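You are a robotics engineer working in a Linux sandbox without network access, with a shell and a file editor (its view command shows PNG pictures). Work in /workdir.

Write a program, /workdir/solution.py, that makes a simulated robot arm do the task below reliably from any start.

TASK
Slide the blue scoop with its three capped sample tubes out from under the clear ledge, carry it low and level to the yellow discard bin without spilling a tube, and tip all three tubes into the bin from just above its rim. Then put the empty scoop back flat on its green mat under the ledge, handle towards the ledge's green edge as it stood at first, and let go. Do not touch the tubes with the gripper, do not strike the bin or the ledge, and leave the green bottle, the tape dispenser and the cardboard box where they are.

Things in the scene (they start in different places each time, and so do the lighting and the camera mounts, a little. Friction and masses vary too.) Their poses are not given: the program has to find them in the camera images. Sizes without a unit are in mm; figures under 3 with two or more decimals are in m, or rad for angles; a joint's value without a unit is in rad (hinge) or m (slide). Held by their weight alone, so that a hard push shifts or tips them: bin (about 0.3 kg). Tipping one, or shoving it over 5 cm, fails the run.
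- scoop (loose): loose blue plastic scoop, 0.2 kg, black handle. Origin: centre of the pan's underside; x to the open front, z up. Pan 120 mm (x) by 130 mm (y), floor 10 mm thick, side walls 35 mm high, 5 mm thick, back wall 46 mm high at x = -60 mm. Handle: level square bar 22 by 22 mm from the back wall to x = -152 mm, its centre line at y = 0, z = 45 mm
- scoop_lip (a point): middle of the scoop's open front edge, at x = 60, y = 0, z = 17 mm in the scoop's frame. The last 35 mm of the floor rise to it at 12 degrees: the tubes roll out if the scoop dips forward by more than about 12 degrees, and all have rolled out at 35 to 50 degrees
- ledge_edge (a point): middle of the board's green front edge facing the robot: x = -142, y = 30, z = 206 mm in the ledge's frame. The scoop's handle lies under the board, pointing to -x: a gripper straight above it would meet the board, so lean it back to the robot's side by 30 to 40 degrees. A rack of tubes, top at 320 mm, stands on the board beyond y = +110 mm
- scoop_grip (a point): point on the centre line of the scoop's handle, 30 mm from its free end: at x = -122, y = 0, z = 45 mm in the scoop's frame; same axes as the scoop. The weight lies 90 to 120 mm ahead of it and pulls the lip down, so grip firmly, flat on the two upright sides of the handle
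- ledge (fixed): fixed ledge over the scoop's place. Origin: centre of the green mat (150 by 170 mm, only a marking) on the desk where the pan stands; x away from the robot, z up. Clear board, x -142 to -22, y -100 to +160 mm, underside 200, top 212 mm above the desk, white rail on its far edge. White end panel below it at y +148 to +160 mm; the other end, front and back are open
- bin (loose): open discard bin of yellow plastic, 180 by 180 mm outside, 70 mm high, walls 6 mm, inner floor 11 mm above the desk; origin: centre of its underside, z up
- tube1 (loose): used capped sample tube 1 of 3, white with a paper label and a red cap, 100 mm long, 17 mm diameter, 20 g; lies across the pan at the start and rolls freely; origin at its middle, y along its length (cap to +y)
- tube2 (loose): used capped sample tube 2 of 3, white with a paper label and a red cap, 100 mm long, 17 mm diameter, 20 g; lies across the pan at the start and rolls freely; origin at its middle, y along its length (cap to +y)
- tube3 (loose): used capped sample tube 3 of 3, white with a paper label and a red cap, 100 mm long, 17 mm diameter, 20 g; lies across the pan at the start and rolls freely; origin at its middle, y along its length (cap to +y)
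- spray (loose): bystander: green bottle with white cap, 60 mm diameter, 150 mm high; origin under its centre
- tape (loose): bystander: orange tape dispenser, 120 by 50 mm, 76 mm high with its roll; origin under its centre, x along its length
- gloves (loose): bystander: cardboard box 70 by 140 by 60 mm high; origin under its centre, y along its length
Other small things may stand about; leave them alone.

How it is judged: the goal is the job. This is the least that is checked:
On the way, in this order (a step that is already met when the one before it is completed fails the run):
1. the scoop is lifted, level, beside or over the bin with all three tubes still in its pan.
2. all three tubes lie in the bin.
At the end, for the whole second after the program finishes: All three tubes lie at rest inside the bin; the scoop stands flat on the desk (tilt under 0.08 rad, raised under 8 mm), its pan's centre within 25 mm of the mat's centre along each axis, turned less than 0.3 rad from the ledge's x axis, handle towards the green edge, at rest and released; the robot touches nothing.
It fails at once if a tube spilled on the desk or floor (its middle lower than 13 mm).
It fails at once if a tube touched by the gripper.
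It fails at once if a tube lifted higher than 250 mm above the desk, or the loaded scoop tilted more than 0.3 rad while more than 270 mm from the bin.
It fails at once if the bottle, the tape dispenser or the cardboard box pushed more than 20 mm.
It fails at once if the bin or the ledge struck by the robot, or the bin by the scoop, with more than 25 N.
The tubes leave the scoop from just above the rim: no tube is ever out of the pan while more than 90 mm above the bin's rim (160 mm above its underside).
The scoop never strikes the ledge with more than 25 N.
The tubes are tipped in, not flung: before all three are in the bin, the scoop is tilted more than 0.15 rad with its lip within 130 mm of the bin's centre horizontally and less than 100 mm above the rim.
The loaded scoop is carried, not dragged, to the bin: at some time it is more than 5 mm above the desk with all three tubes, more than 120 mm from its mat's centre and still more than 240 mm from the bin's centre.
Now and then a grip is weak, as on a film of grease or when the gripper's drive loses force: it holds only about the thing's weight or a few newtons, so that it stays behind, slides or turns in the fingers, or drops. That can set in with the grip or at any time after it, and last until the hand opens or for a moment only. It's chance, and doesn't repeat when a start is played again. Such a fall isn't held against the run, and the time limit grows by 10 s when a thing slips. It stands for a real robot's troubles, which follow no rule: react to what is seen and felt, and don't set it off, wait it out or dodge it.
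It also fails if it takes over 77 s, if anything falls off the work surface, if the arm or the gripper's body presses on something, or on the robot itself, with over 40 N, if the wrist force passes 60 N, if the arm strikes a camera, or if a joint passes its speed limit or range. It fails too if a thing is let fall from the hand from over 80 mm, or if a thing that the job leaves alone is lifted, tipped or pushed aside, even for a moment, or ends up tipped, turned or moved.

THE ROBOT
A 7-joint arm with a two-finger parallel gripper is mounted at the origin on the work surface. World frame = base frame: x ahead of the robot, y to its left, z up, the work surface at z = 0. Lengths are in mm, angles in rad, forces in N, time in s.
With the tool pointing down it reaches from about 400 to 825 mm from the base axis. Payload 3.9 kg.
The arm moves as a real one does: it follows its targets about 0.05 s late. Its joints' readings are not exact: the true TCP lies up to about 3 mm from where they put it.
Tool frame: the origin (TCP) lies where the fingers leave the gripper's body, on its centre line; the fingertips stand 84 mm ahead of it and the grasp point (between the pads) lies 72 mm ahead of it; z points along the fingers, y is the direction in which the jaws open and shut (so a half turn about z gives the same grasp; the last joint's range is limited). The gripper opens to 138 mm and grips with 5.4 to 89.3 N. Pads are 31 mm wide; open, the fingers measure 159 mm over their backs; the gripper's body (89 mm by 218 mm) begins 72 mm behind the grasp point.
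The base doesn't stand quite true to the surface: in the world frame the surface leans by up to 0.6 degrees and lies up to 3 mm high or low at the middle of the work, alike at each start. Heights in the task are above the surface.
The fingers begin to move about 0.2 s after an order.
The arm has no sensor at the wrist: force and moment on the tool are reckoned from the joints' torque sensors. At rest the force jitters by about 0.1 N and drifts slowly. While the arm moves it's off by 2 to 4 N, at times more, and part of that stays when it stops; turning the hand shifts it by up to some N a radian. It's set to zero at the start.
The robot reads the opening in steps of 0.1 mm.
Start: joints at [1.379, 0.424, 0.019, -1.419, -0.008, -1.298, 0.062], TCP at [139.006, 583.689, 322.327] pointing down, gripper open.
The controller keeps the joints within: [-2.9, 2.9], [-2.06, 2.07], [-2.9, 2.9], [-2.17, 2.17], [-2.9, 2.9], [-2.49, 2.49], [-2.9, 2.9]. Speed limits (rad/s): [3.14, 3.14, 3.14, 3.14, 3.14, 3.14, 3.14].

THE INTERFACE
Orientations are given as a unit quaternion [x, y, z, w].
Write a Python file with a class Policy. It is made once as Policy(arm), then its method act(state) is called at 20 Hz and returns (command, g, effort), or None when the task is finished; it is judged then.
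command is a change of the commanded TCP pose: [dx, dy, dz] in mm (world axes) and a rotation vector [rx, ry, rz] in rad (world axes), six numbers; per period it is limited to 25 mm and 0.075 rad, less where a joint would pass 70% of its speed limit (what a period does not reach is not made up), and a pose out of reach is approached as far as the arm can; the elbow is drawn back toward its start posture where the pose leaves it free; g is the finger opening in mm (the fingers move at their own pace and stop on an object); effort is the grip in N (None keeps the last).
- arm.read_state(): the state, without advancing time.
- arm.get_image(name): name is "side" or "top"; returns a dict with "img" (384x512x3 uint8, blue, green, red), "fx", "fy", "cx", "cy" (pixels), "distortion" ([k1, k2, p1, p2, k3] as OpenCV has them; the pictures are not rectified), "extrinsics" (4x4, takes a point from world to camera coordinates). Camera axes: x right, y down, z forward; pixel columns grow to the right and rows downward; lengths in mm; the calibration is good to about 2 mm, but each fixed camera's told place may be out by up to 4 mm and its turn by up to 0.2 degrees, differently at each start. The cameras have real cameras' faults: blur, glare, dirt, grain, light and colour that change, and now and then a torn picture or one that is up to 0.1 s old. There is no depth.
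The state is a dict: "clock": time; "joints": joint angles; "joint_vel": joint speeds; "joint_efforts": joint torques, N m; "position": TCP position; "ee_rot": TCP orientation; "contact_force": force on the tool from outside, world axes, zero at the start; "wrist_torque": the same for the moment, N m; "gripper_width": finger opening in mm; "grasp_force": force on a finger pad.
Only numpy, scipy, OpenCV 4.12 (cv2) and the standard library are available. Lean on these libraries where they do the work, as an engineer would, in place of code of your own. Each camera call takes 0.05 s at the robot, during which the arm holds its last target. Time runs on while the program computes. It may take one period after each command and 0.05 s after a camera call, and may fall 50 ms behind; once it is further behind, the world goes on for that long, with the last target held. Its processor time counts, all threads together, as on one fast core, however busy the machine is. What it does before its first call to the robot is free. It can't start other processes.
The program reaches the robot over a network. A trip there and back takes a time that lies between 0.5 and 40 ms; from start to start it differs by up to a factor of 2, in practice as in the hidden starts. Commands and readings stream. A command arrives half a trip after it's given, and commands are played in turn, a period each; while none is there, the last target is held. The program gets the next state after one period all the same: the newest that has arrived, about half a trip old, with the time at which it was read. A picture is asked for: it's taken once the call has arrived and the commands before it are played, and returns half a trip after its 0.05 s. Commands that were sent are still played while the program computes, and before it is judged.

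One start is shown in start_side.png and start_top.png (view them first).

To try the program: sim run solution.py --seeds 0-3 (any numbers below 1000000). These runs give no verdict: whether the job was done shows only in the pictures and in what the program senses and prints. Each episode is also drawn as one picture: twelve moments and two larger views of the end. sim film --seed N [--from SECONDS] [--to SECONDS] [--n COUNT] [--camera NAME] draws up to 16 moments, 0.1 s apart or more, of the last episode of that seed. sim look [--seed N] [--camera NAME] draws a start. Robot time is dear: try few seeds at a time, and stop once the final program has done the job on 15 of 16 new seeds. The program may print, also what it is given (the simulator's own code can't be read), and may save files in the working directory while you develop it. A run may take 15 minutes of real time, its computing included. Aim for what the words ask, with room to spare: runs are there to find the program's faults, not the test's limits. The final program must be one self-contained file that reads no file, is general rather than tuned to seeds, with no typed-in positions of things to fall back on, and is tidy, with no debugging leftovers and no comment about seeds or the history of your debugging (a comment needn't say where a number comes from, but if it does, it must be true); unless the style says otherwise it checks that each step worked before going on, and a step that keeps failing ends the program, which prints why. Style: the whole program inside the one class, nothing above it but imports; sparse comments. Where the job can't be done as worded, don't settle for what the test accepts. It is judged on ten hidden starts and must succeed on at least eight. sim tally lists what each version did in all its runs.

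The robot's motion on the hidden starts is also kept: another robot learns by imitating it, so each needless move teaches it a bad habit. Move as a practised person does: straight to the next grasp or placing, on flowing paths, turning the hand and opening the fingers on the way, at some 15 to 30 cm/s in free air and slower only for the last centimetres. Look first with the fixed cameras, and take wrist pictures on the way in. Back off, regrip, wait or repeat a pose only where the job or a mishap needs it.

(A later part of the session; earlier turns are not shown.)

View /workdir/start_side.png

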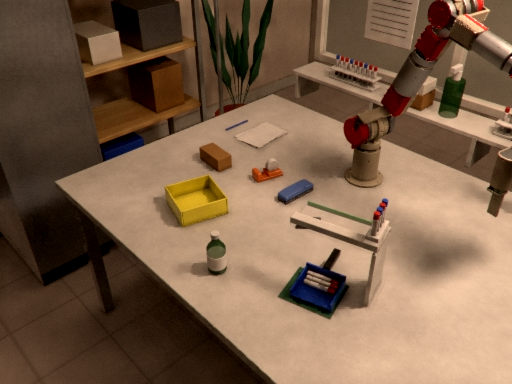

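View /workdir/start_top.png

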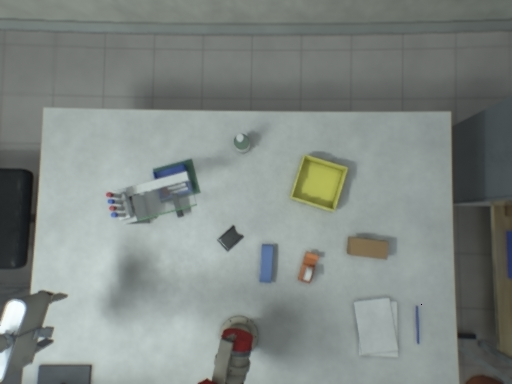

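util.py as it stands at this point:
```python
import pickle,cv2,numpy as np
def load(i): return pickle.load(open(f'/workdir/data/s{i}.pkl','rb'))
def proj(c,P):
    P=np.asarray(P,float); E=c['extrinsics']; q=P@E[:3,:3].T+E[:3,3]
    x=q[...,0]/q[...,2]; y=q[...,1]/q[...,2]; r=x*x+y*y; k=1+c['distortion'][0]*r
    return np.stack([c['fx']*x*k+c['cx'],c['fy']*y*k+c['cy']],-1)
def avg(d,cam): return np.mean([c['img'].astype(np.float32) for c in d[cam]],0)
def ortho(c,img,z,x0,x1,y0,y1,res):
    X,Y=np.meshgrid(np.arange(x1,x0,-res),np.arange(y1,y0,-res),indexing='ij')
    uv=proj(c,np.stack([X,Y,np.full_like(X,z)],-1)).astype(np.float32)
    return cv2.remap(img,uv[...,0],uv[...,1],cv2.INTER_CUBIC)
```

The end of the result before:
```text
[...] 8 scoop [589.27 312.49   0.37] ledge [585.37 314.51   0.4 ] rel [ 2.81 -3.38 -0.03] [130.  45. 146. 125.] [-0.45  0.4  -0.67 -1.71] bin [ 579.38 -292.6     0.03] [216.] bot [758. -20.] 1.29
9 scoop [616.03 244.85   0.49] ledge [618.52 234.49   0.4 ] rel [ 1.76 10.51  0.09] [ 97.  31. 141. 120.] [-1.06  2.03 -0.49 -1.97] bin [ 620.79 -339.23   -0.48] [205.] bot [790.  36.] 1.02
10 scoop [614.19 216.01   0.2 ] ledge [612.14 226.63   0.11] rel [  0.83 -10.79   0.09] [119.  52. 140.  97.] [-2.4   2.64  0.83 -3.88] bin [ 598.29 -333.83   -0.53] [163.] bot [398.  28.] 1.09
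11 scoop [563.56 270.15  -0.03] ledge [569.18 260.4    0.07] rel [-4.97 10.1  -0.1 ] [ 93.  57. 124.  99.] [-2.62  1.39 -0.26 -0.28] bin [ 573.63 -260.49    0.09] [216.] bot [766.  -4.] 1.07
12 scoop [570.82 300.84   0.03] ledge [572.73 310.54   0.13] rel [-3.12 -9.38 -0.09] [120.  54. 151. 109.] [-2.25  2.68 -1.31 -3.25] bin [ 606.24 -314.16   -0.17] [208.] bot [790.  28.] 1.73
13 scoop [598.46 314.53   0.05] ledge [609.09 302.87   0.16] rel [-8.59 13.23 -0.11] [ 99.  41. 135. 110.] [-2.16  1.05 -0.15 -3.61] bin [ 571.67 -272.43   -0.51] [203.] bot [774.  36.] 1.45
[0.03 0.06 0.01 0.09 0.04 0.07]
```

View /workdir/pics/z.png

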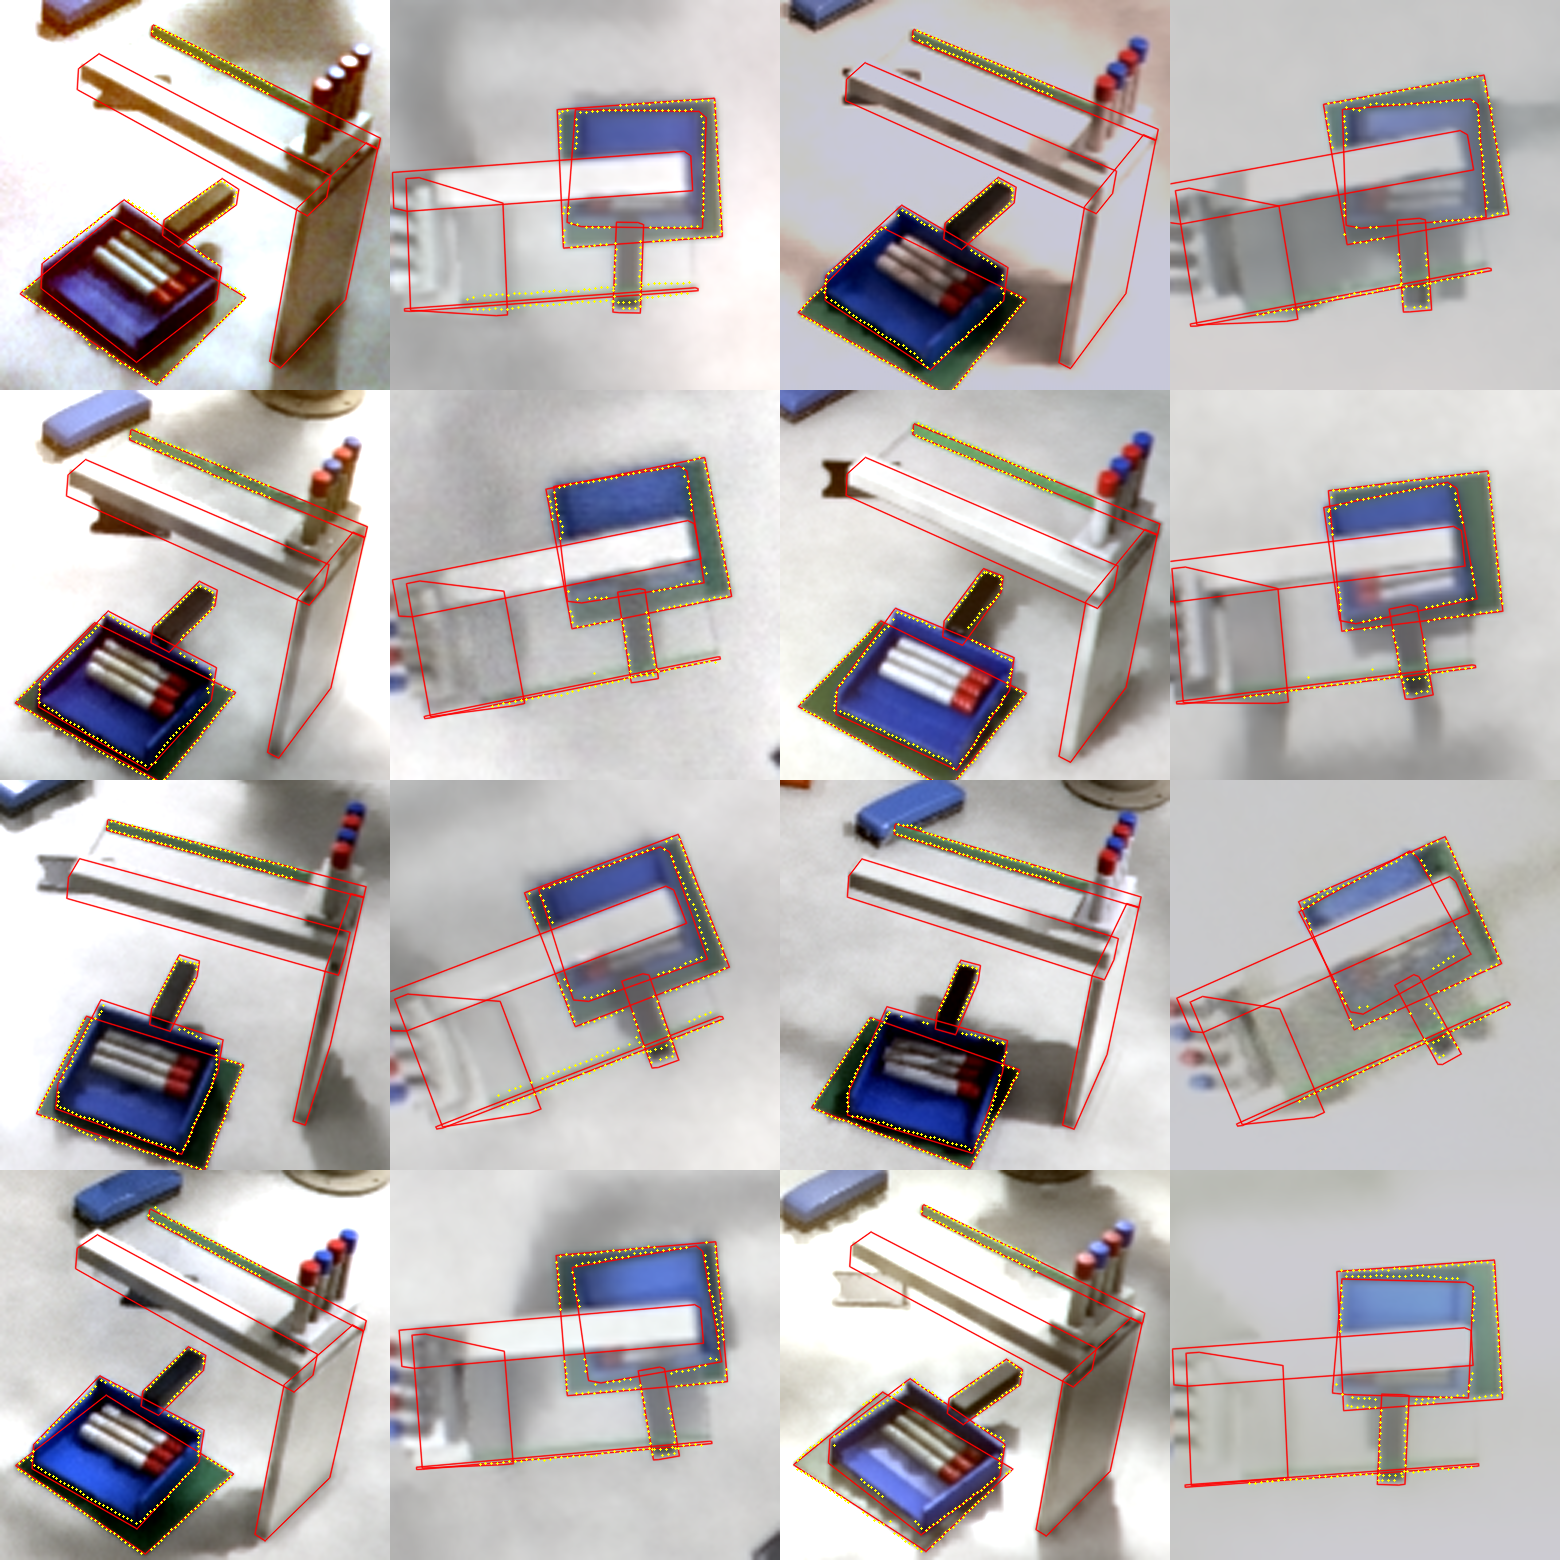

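```bash
cd /workdir; cat > kin.py <<'E'
import numpy as np
from scipy.spatial.transform import Rotation as R
Z=np.array([0,0,1.]);Y=np.array([0,1.,0])
AX=[Z,Y,Z,-Y,Z,-Y,Z]
OFF=np.array([[0,0,233.9],[0,65.6,0],[0,0,501.9],[0,-57.04,0],[0,0,406.12],[0,-41.37,0],[0,0,259.04],[0,0,0]])
LIM=np.array([2.9,2.06,2.9,2.17,2.9,2.49,2.9]); Q0=np.array([1.379,0.424,0.019,-1.419,-0.008,-1.298,0.062])
def rot(a,t):
    c,s=np.cos(t),np.sin(t)
    if a[2]: return np.array([[c,-s,0],[s,c,0],[0,0,1]])
    s*=a[1]; return np.array([[c,0,s],[0,1,0],[-s,0,c]])
def fk(q,full=False):
    r=np.eye(3); p=OFF[0].copy(); ps=[];axs=[]
    for i in range(7):
        ps.append(p.copy()); axs.append(r@AX[i]); r=r@rot(AX[i],q[i]); p=p+r@OFF[i+1]
    r=r@np.diag([-1,-1,1.]); ps=np.array(ps);axs=np.array(axs)
    J=np.r_[np.cross(axs,p-ps).T/1000,axs.T]
    return (p,r,J,ps) if full else (p,r,J)
def tool(yaw,lean): return R.from_euler('ZYX',[yaw,-lean,np.pi]).as_matrix()
def err(q,p,r):
    pp,rr,J=fk(q); return np.r_[(p-pp)/1000,R.from_matrix(r@rr.T).as_rotvec()],J
E
cat > reach.py <<'E'
from kin import *
from scipy.optimize import minimize
np.set_printoptions(precision=2,suppress=True,linewidth=200)
print(fk(Q0)[:2])
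def best(grip,yaw,lean):
    r=tool(yaw,lean); p=np.array(grip)-72*r[:,2]; out=[]
    for q3 in (0.6,0,-.4,-.8,-1.2,-1.5,-1.8):
        q=np.array([.5-q3*.6,.4+abs(q3)*.5,q3,-2.1,1.3,-.5,-1.3])
        for it in range(100):
            e,J=err(q,p,r); J[:,2]=0; q+=np.clip(J.T@np.linalg.solve(J@J.T+1e-4*np.eye(6),e),-.2,.2)
        out.append((q[3] if np.abs(e).max()<1e-3 else np.nan))
    W=np.array(grip)-331*r[:,2]
    print(np.array(grip),'yaw %.2f lean %.0f'%(yaw,np.degrees(lean)),'r %.0f d %.0f rel %.2f'%(np.hypot(*W[:2]),np.linalg.norm(W-[0,0,234]),yaw-np.arctan2(W[1],W[0])),np.array(out),q)
for L in (24,27,30,33,36): best([445,188,45],.23,np.radians(L))
for L in (27,30,33,36): best([450,274,45],-.03,np.radians(L))
for L in (27,30,33,36): best([500,188,45],.5,np.radians(L))
for y in (0,-.3,-.6,-1,-1.4): best([340+180*np.cos(y),180*np.sin(y),60],y,np.radians(33))
E
python3 reach.py
```

```text
(array([138.96, 583.77, 322.71]), array([[ 0.23,  0.97,  0.  ],
       [ 0.97, -0.23,  0.  ],
       [ 0.  , -0.  , -1.  ]]))
[445 188  45] yaw 0.23 lean 24 r 351 d 369 rel -0.23 [  nan   nan -2.25 -2.15 -2.12 -2.11 -2.13] [ 1.22  1.59 -1.8  -2.13  1.84 -1.59 -1.1 ]
[445 188  45] yaw 0.23 lean 27 r 336 d 352 rel -0.25 [-2.35   nan -2.27 -2.18 -2.16 -2.16 -2.17] [ 1.23  1.6  -1.8  -2.17  1.9  -1.58 -1.13]
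[445 188  45] yaw 0.23 lean 30 r 321 d 336 rel -0.26 [-2.39 -2.31 -2.27 -2.22 -2.2  -2.2  -2.21] [ 1.24  1.62 -1.8  -2.21  1.96 -1.58 -1.15]
[445 188  45] yaw 0.23 lean 33 r 307 d 319 rel -0.27 [-2.43 -2.37 -2.37 -2.27 -2.24 -2.24 -2.25] [ 1.25  1.64 -1.8  -2.25  2.02 -1.58 -1.17]
[445 188  45] yaw 0.23 lean 36 r 293 d 304 rel -0.28 [-2.48 -2.43 -2.42 -2.33 -2.29 -2.28 -2.29] [ 1.26  1.67 -1.8  -2.29  2.09 -1.59 -1.18]
[450 274  45] yaw -0.03 lean 27 r 409 d 423 rel -0.78 [-2.18 -2.12   nan -2.05 -1.99 -1.98 -1.99] [ 1.46  1.64 -1.8  -1.99  1.76 -1.39 -0.48]
[450 274  45] yaw -0.03 lean 30 r 399 d 410 rel -0.81 [-2.21 -2.14   nan -2.09 -2.02 -2.01 -2.02] [ 1.5   1.67 -1.8  -2.02  1.8  -1.35 -0.48]
[450 274  45] yaw -0.03 lean 33 r 388 d 398 rel -0.83 [-2.23 -2.16 -2.12 -2.12 -2.05 -2.04 -2.05] [ 1.53  1.69 -1.8  -2.05  1.84 -1.32 -0.48]
[450 274  45] yaw -0.03 lean 36 r 379 d 387 rel -0.86 [-2.26 -2.19 -2.14 -2.17 -2.07 -2.07 -2.08] [ 1.55  1.72 -1.8  -2.08  1.87 -1.28 -0.48]
[500 188  45] yaw 0.50 lean 27 r 386 d 400 rel 0.19 [  nan -2.2  -2.11 -2.06 -2.04 -2.04 -2.05] [ 1.04  1.61 -1.8  -2.05  1.98 -1.74 -1.42]
[500 188  45] yaw 0.50 lean 30 r 371 d 384 rel 0.20 [  nan -2.2  -2.14 -2.1  -2.08 -2.08 -2.09] [ 1.04  1.63 -1.8  -2.09  2.04 -1.76 -1.44]
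[500 188  45] yaw 0.50 lean 33 r 357 d 367 rel 0.21 [-2.32 -2.24 -2.19 -2.15 -2.12 -2.12 -2.14] [ 1.03  1.65 -1.8  -2.14  2.1  -1.78 -1.46]
[500 188  45] yaw 0.50 lean 36 r 343 d 352 rel 0.22 [-2.4  -2.3  -2.23 -2.19 -2.17 -2.16 -2.18] [ 1.03  1.67 -1.8  -2.18  2.17 -1.81 -1.48]
[520.   0.  60.] yaw 0.00 lean 33 r 340 d 355 rel -0.00 [-2.34 -2.3  -2.22 -2.18 -2.15 -2.15 -2.16] [ 0.76  1.59 -1.8  -2.16  2.03 -1.66 -1.33]
[511.96 -53.19  60.  ] yaw -0.30 lean 33 r 340 d 355 rel -0.30 [-2.34 -2.26 -2.26 -2.17 -2.15 -2.15 -2.16] [ 0.76  1.6  -1.8  -2.16  1.98 -1.51 -1.08]
[ 488.56 -101.64   60.  ] yaw -0.60 lean 33 r 340 d 355 rel -0.60 [-2.34 -2.27 -2.22 -2.18 -2.15 -2.15 -2.16] [ 0.75  1.61 -1.8  -2.16  1.89 -1.38 -0.81]
[ 437.25 -151.46   60.  ] yaw -1.00 lean 33 r 340 d 355 rel -1.00 [-2.34 -2.27 -2.23   nan -2.16 -2.15 -2.16] [ 0.74  1.64 -1.8  -2.16  1.73 -1.27 -0.42]
[ 370.59 -177.38   60.  ] yaw -1.40 lean 33 r 340 d 355 rel -1.40 [-2.35 -2.28 -2.24 -2.23 -2.18 -2.16 -2.16] [ 0.73  1.67 -1.8  -2.16  1.54 -1.24 -0.02]
```

```bash
cd /workdir; cat > emu.py <<'E'
from kin import *
def step(q,c,n=4,lam=.02,k=.022,freeze=True,wr=1.):
    p,r,_=fk(q); p=p+c[:3]; r=R.from_rotvec(c[3:]).as_matrix()@r; q0=q; q=q.copy()
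    W=np.array([1,1,1,wr,wr,wr])
    for it in range(n):
        e,J=err(q,p,r); e=e*W; J=J*W[:,None]
        b=k*(Q0-q)*(it==0); b[0]=0
        for _ in range(2):
            Ji=J.T@np.linalg.inv(J@J.T+lam**2*np.eye(6))
            dq=Ji@e+(np.eye(7)-np.linalg.pinv(J)@J)@b
            hit=(np.abs(q)>=LIM-1e-9)&(dq*q>0)
            if not(freeze and hit.any()): break
            J=J.copy(); J[:,hit]=0; b[hit]=0
        q=np.clip(q+dq,-LIM,LIM)
    d=q-q0; return q0+d*min(1,.11/max(np.abs(d).max(),1e-9))
if __name__=='__main__':
    import pickle,itertools
    np.set_printoptions(precision=2,suppress=True,linewidth=200)
    log,pics=pickle.load(open('data/probe.pkl','rb')); Qm=np.array([l[0]['joints'] for l in log]); res=[]
    for n,lam,fr,wr,k in itertools.product((1,3,8,20),(.003,.01,.03),(0,1),(1,.3),(.022,)):
        q=Q0.copy(); Q=[]
        for l in log[:-1]: q=step(q,l[3][0],n,lam,k,fr,wr); Q.append(q)
        Q=np.array(Q); res.append((np.sqrt(np.mean((Q[:-2]-Qm[2:-1])**2)),n,lam,fr,wr,k,Q))
    res.sort(key=lambda r:r[0])
    for r in res[:10]: print(r[:6])
    Q=res[0][6]
    for i in range(0,len(Q)-2,6): print(i,Q[i],Qm[i+2],fk(Q[i])[0]-log[i+2][0]['position'])
E
OMP_NUM_THREADS=1 python3 emu.py
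cat > z4.py <<'E'
from util import *
from scipy.spatial.transform import Rotation as R
import itertools
log,pics=pickle.load(open('data/probe.pkl','rb')); rows=[]
for s,a,b in pics:
    row=[]
    for c in (a,b):
        r=R.from_quat(s['ee_rot']); p=s['position']; u0=(proj(c,p+r.apply([0,0,-30]))-55).astype(int); k=6
        im=cv2.resize(c['img'][u0[1]:u0[1]+110,u0[0]:u0[0]+110],None,fx=k,fy=k,interpolation=cv2.INTER_CUBIC)
        V=np.array(list(itertools.product((-44.5,44.5),(-109,109),(-110,0)))); uv=(proj(c,p+r.apply(V))-u0+.5)*k
        for i in range(8):
            for j in range(i):
                if bin(i^j).count('1')==1: cv2.line(im,tuple(uv[i].astype(int).tolist()),tuple(uv[j].astype(int).tolist()),(0,255,0),1)
        cv2.circle(im,tuple(((proj(c,p+r.apply([0,0,72]))-u0+.5)*k).astype(int).tolist()),3,(0,0,255),-1)
        row.append(im)
    rows.append(np.hstack(row))
cv2.imwrite('pics/z.png',np.vstack(rows))
E
python3 z4.py
```

View /workdir/pics/z.png

```text
(np.float64(0.053867672906450184), 20, 0.003, 1, 0.3, 0.022)
(np.float64(0.05423928902655272), 20, 0.003, 1, 1, 0.022)
(np.float64(0.05484183669400956), 8, 0.003, 1, 0.3, 0.022)
(np.float64(0.0553786665381488), 8, 0.003, 1, 1, 0.022)
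(np.float64(0.05781816822293267), 3, 0.003, 1, 0.3, 0.022)
(np.float64(0.05924230556170741), 20, 0.01, 1, 1, 0.022)
(np.float64(0.06051696847124174), 20, 0.01, 1, 0.3, 0.022)
(np.float64(0.06357767907454674), 3, 0.003, 1, 1, 0.022)
(np.float64(0.06799984097607448), 8, 0.01, 1, 0.3, 0.022)
(np.float64(0.07028343715842228), 8, 0.01, 1, 1, 0.022)
0 [ 1.38  0.42  0.02 -1.42 -0.01 -1.3   0.06] [ 1.38  0.43  0.03 -1.42 -0.   -1.29  0.06] [ 4.14 -2.97  6.88]
6 [ 1.34  0.38 -0.   -1.46  0.02 -1.29  0.04] [ 1.35  0.39  0.   -1.45  0.01 -1.29  0.03] [ 4.62 -5.49  2.48]
12 [ 1.19  0.26 -0.07 -1.52  0.09 -1.31 -0.08] [ 1.2   0.27 -0.07 -1.52  0.09 -1.31 -0.07] [ 3.18 -5.82  0.52]
18 [ 0.96  0.19 -0.17 -1.49  0.19 -1.41 -0.25] [ 0.97  0.19 -0.17 -1.5   0.18 -1.41 -0.24] [ 4.81 -0.7   4.74]
24 [ 0.79  0.2  -0.21 -1.41  0.25 -1.5  -0.35] [ 0.79  0.19 -0.23 -1.42  0.24 -1.5  -0.35] [-1.24 11.31  0.32]
30 [ 0.74  0.2  -0.2  -1.4   0.26 -1.51 -0.36] [ 0.74  0.2  -0.2  -1.4   0.25 -1.51 -0.36] [1.   2.92 0.39]
36 [ 0.73  0.2  -0.17 -1.4   0.25 -1.51 -0.36] [ 0.73  0.2  -0.17 -1.4   0.25 -1.51 -0.36] [ 2.11 -2.72  1.07]
42 [ 0.7   0.18 -0.16 -1.42  0.24 -1.5  -0.34] [ 0.71  0.19 -0.16 -1.41  0.24 -1.49 -0.34] [ 1.11 -9.07  0.55]
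48 [ 0.63  0.14 -0.23 -1.5   0.19 -1.41 -0.28] [ 0.64  0.14 -0.22 -1.49  0.19 -1.41 -0.28] [ 3.17 -7.23  0.1 ]
54 [ 0.52  0.11 -0.33 -1.56  0.12 -1.27 -0.17] [ 0.52  0.11 -0.32 -1.57  0.12 -1.27 -0.17] [ 3.02 -6.41 -0.51]
60 [ 0.4   0.14 -0.4  -1.58  0.08 -1.15 -0.08] [ 0.39  0.13 -0.4  -1.58  0.08 -1.16 -0.08] [ 4.85  8.26 -3.92]
66 [ 0.35  0.15 -0.4  -1.58  0.07 -1.12 -0.05] [ 0.34  0.14 -0.38 -1.58  0.06 -1.12 -0.04] [ 2.11  1.56 -0.75]
72 [ 0.33  0.15 -0.37 -1.58  0.06 -1.12 -0.04] [ 0.32  0.14 -0.35 -1.59  0.05 -1.11 -0.03] [ 0.27 -4.56  2.43]
78 [ 0.31  0.14 -0.35 -1.59  0.06 -1.11 -0.04] [ 0.29  0.14 -0.32 -1.59  0.05 -1.11 -0.03] [0.68 0.1  1.97]
84 [ 0.3   0.14 -0.33 -1.65  0.05 -1.02 -0.03] [ 0.27  0.13 -0.3  -1.66  0.04 -1.02 -0.02] [ 1.1  -0.93 -0.13]
90 [ 0.29  0.15 -0.32 -1.81  0.07 -0.79 -0.05] [ 0.26  0.14 -0.28 -1.81  0.05 -0.79 -0.03] [ 1.86  0.05 -5.04]
96 [ 0.25  0.21 -0.29 -1.99  0.13 -0.45 -0.11] [ 0.24  0.2  -0.26 -1.99  0.11 -0.45 -0.08] [ 1.68 -0.74 -5.6 ]
102 [ 0.1   0.3  -0.12 -2.14  0.27 -0.11 -0.25] [ 0.12  0.29 -0.13 -2.14  0.26 -0.12 -0.25] [ 1.16 -1.95 -4.72]
108 [-0.08  0.34  0.06 -2.17  0.76  0.02 -0.78] [-0.07  0.34  0.05 -2.17  0.8   0.01 -0.83] [ 0.68 -1.09 -3.45]
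114 [-0.24  0.34  0.21 -2.17  1.26  0.03 -1.33] [-0.21  0.34  0.18 -2.17  1.2   0.03 -1.26] [-1.6   0.83 -3.71]
120 [-0.24  0.34  0.21 -2.17  1.24  0.03 -1.31] [-0.22  0.34  0.19 -2.17  1.21  0.03 -1.28] [-0.47 -0.57 -0.56]
126 [-0.24  0.34  0.19 -2.17  1.32  0.02 -1.4 ] [-0.21  0.35  0.18 -2.17  1.26  0.03 -1.33] [-1.13 -2.26  1.86]
132 [ 0.13  0.36 -0.29 -2.17  1.64 -0.17 -1.69] [ 0.1   0.35 -0.25 -2.17  1.6  -0.14 -1.65] [-1.87 -1.08  0.25]
138 [ 0.62  0.58 -0.95 -2.17  1.73 -0.52 -1.65] [ 0.61  0.55 -0.91 -2.17  1.71 -0.47 -1.63] [-0.4  -3.3   0.03]
144 [ 0.76  0.96 -1.36 -2.17  1.83 -0.99 -1.57] [ 0.78  0.94 -1.34 -2.17  1.81 -0.96 -1.56] [  1.82 -10.17   3.45]
150 [ 0.76  0.96 -1.36 -2.17  1.83 -0.99 -1.57] [ 0.77  0.94 -1.35 -2.17  1.82 -0.96 -1.56] [ 0.31 -3.06 -1.5 ]
156 [ 0.74  0.91 -1.32 -2.16  1.8  -0.93 -1.54] [ 0.76  0.94 -1.36 -2.17  1.8  -0.97 -1.53] [ 3.76 -3.6  -1.4 ]
162 [ 0.68  0.82 -1.31 -2.08  1.63 -0.88 -1.28] [ 0.71  0.91 -1.4  -2.09  1.68 -0.99 -1.29] [  3.42 -10.5   -0.31]
168 [ 0.56  0.77 -1.31 -1.93  1.38 -0.9  -0.84] [ 0.58  0.9  -1.45 -1.94  1.5  -1.07 -0.9 ] [  2.96 -10.7    0.46]
174 [ 0.44  0.73 -1.27 -1.8   1.2  -0.95 -0.49] [ 0.46  0.85 -1.43 -1.81  1.34 -1.1  -0.57] [ 6.03 -0.18 -3.69]
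180 [ 0.39  0.67 -1.2  -1.76  1.1  -0.92 -0.36] [ 0.42  0.79 -1.36 -1.76  1.23 -1.06 -0.44] [ 5.84 -1.1  -3.49]
186 [ 0.37  0.61 -1.11 -1.77  1.01 -0.86 -0.3 ] [ 0.42  0.72 -1.27 -1.76  1.16 -0.98 -0.39] [ 1.09 -3.16 -3.72]
192 [ 0.34  0.56 -1.04 -1.77  0.93 -0.82 -0.24] [ 0.4   0.66 -1.2  -1.76  1.07 -0.92 -0.34] [ 0.63 -3.72 -3.56]
198 [ 0.27  0.56 -0.96 -1.66  0.74 -0.94 -0.18] [ 0.34  0.64 -1.12 -1.65  0.88 -1.01 -0.27] [ 0.07 -5.79 -4.39]
204 [ 0.15  0.63 -0.84 -1.41  0.47 -1.26 -0.19] [ 0.22  0.69 -0.99 -1.41  0.6  -1.29 -0.26] [-2.65 -9.54 -6.54]
210 [ 0.04  0.72 -0.7  -1.18  0.24 -1.55 -0.27] [ 0.09  0.76 -0.84 -1.17  0.35 -1.55 -0.33] [-1.85 -2.59 -5.89]
216 [-0.01  0.75 -0.6  -1.08  0.1  -1.67 -0.32] [ 0.04  0.79 -0.73 -1.07  0.2  -1.67 -0.37] [-2.61 -3.33 -5.65]
222 [-0.04  0.73 -0.53 -1.09  0.05 -1.68 -0.29] [ 0.01  0.77 -0.65 -1.06  0.14 -1.68 -0.35] [-3.35 -3.23 -2.9 ]
```

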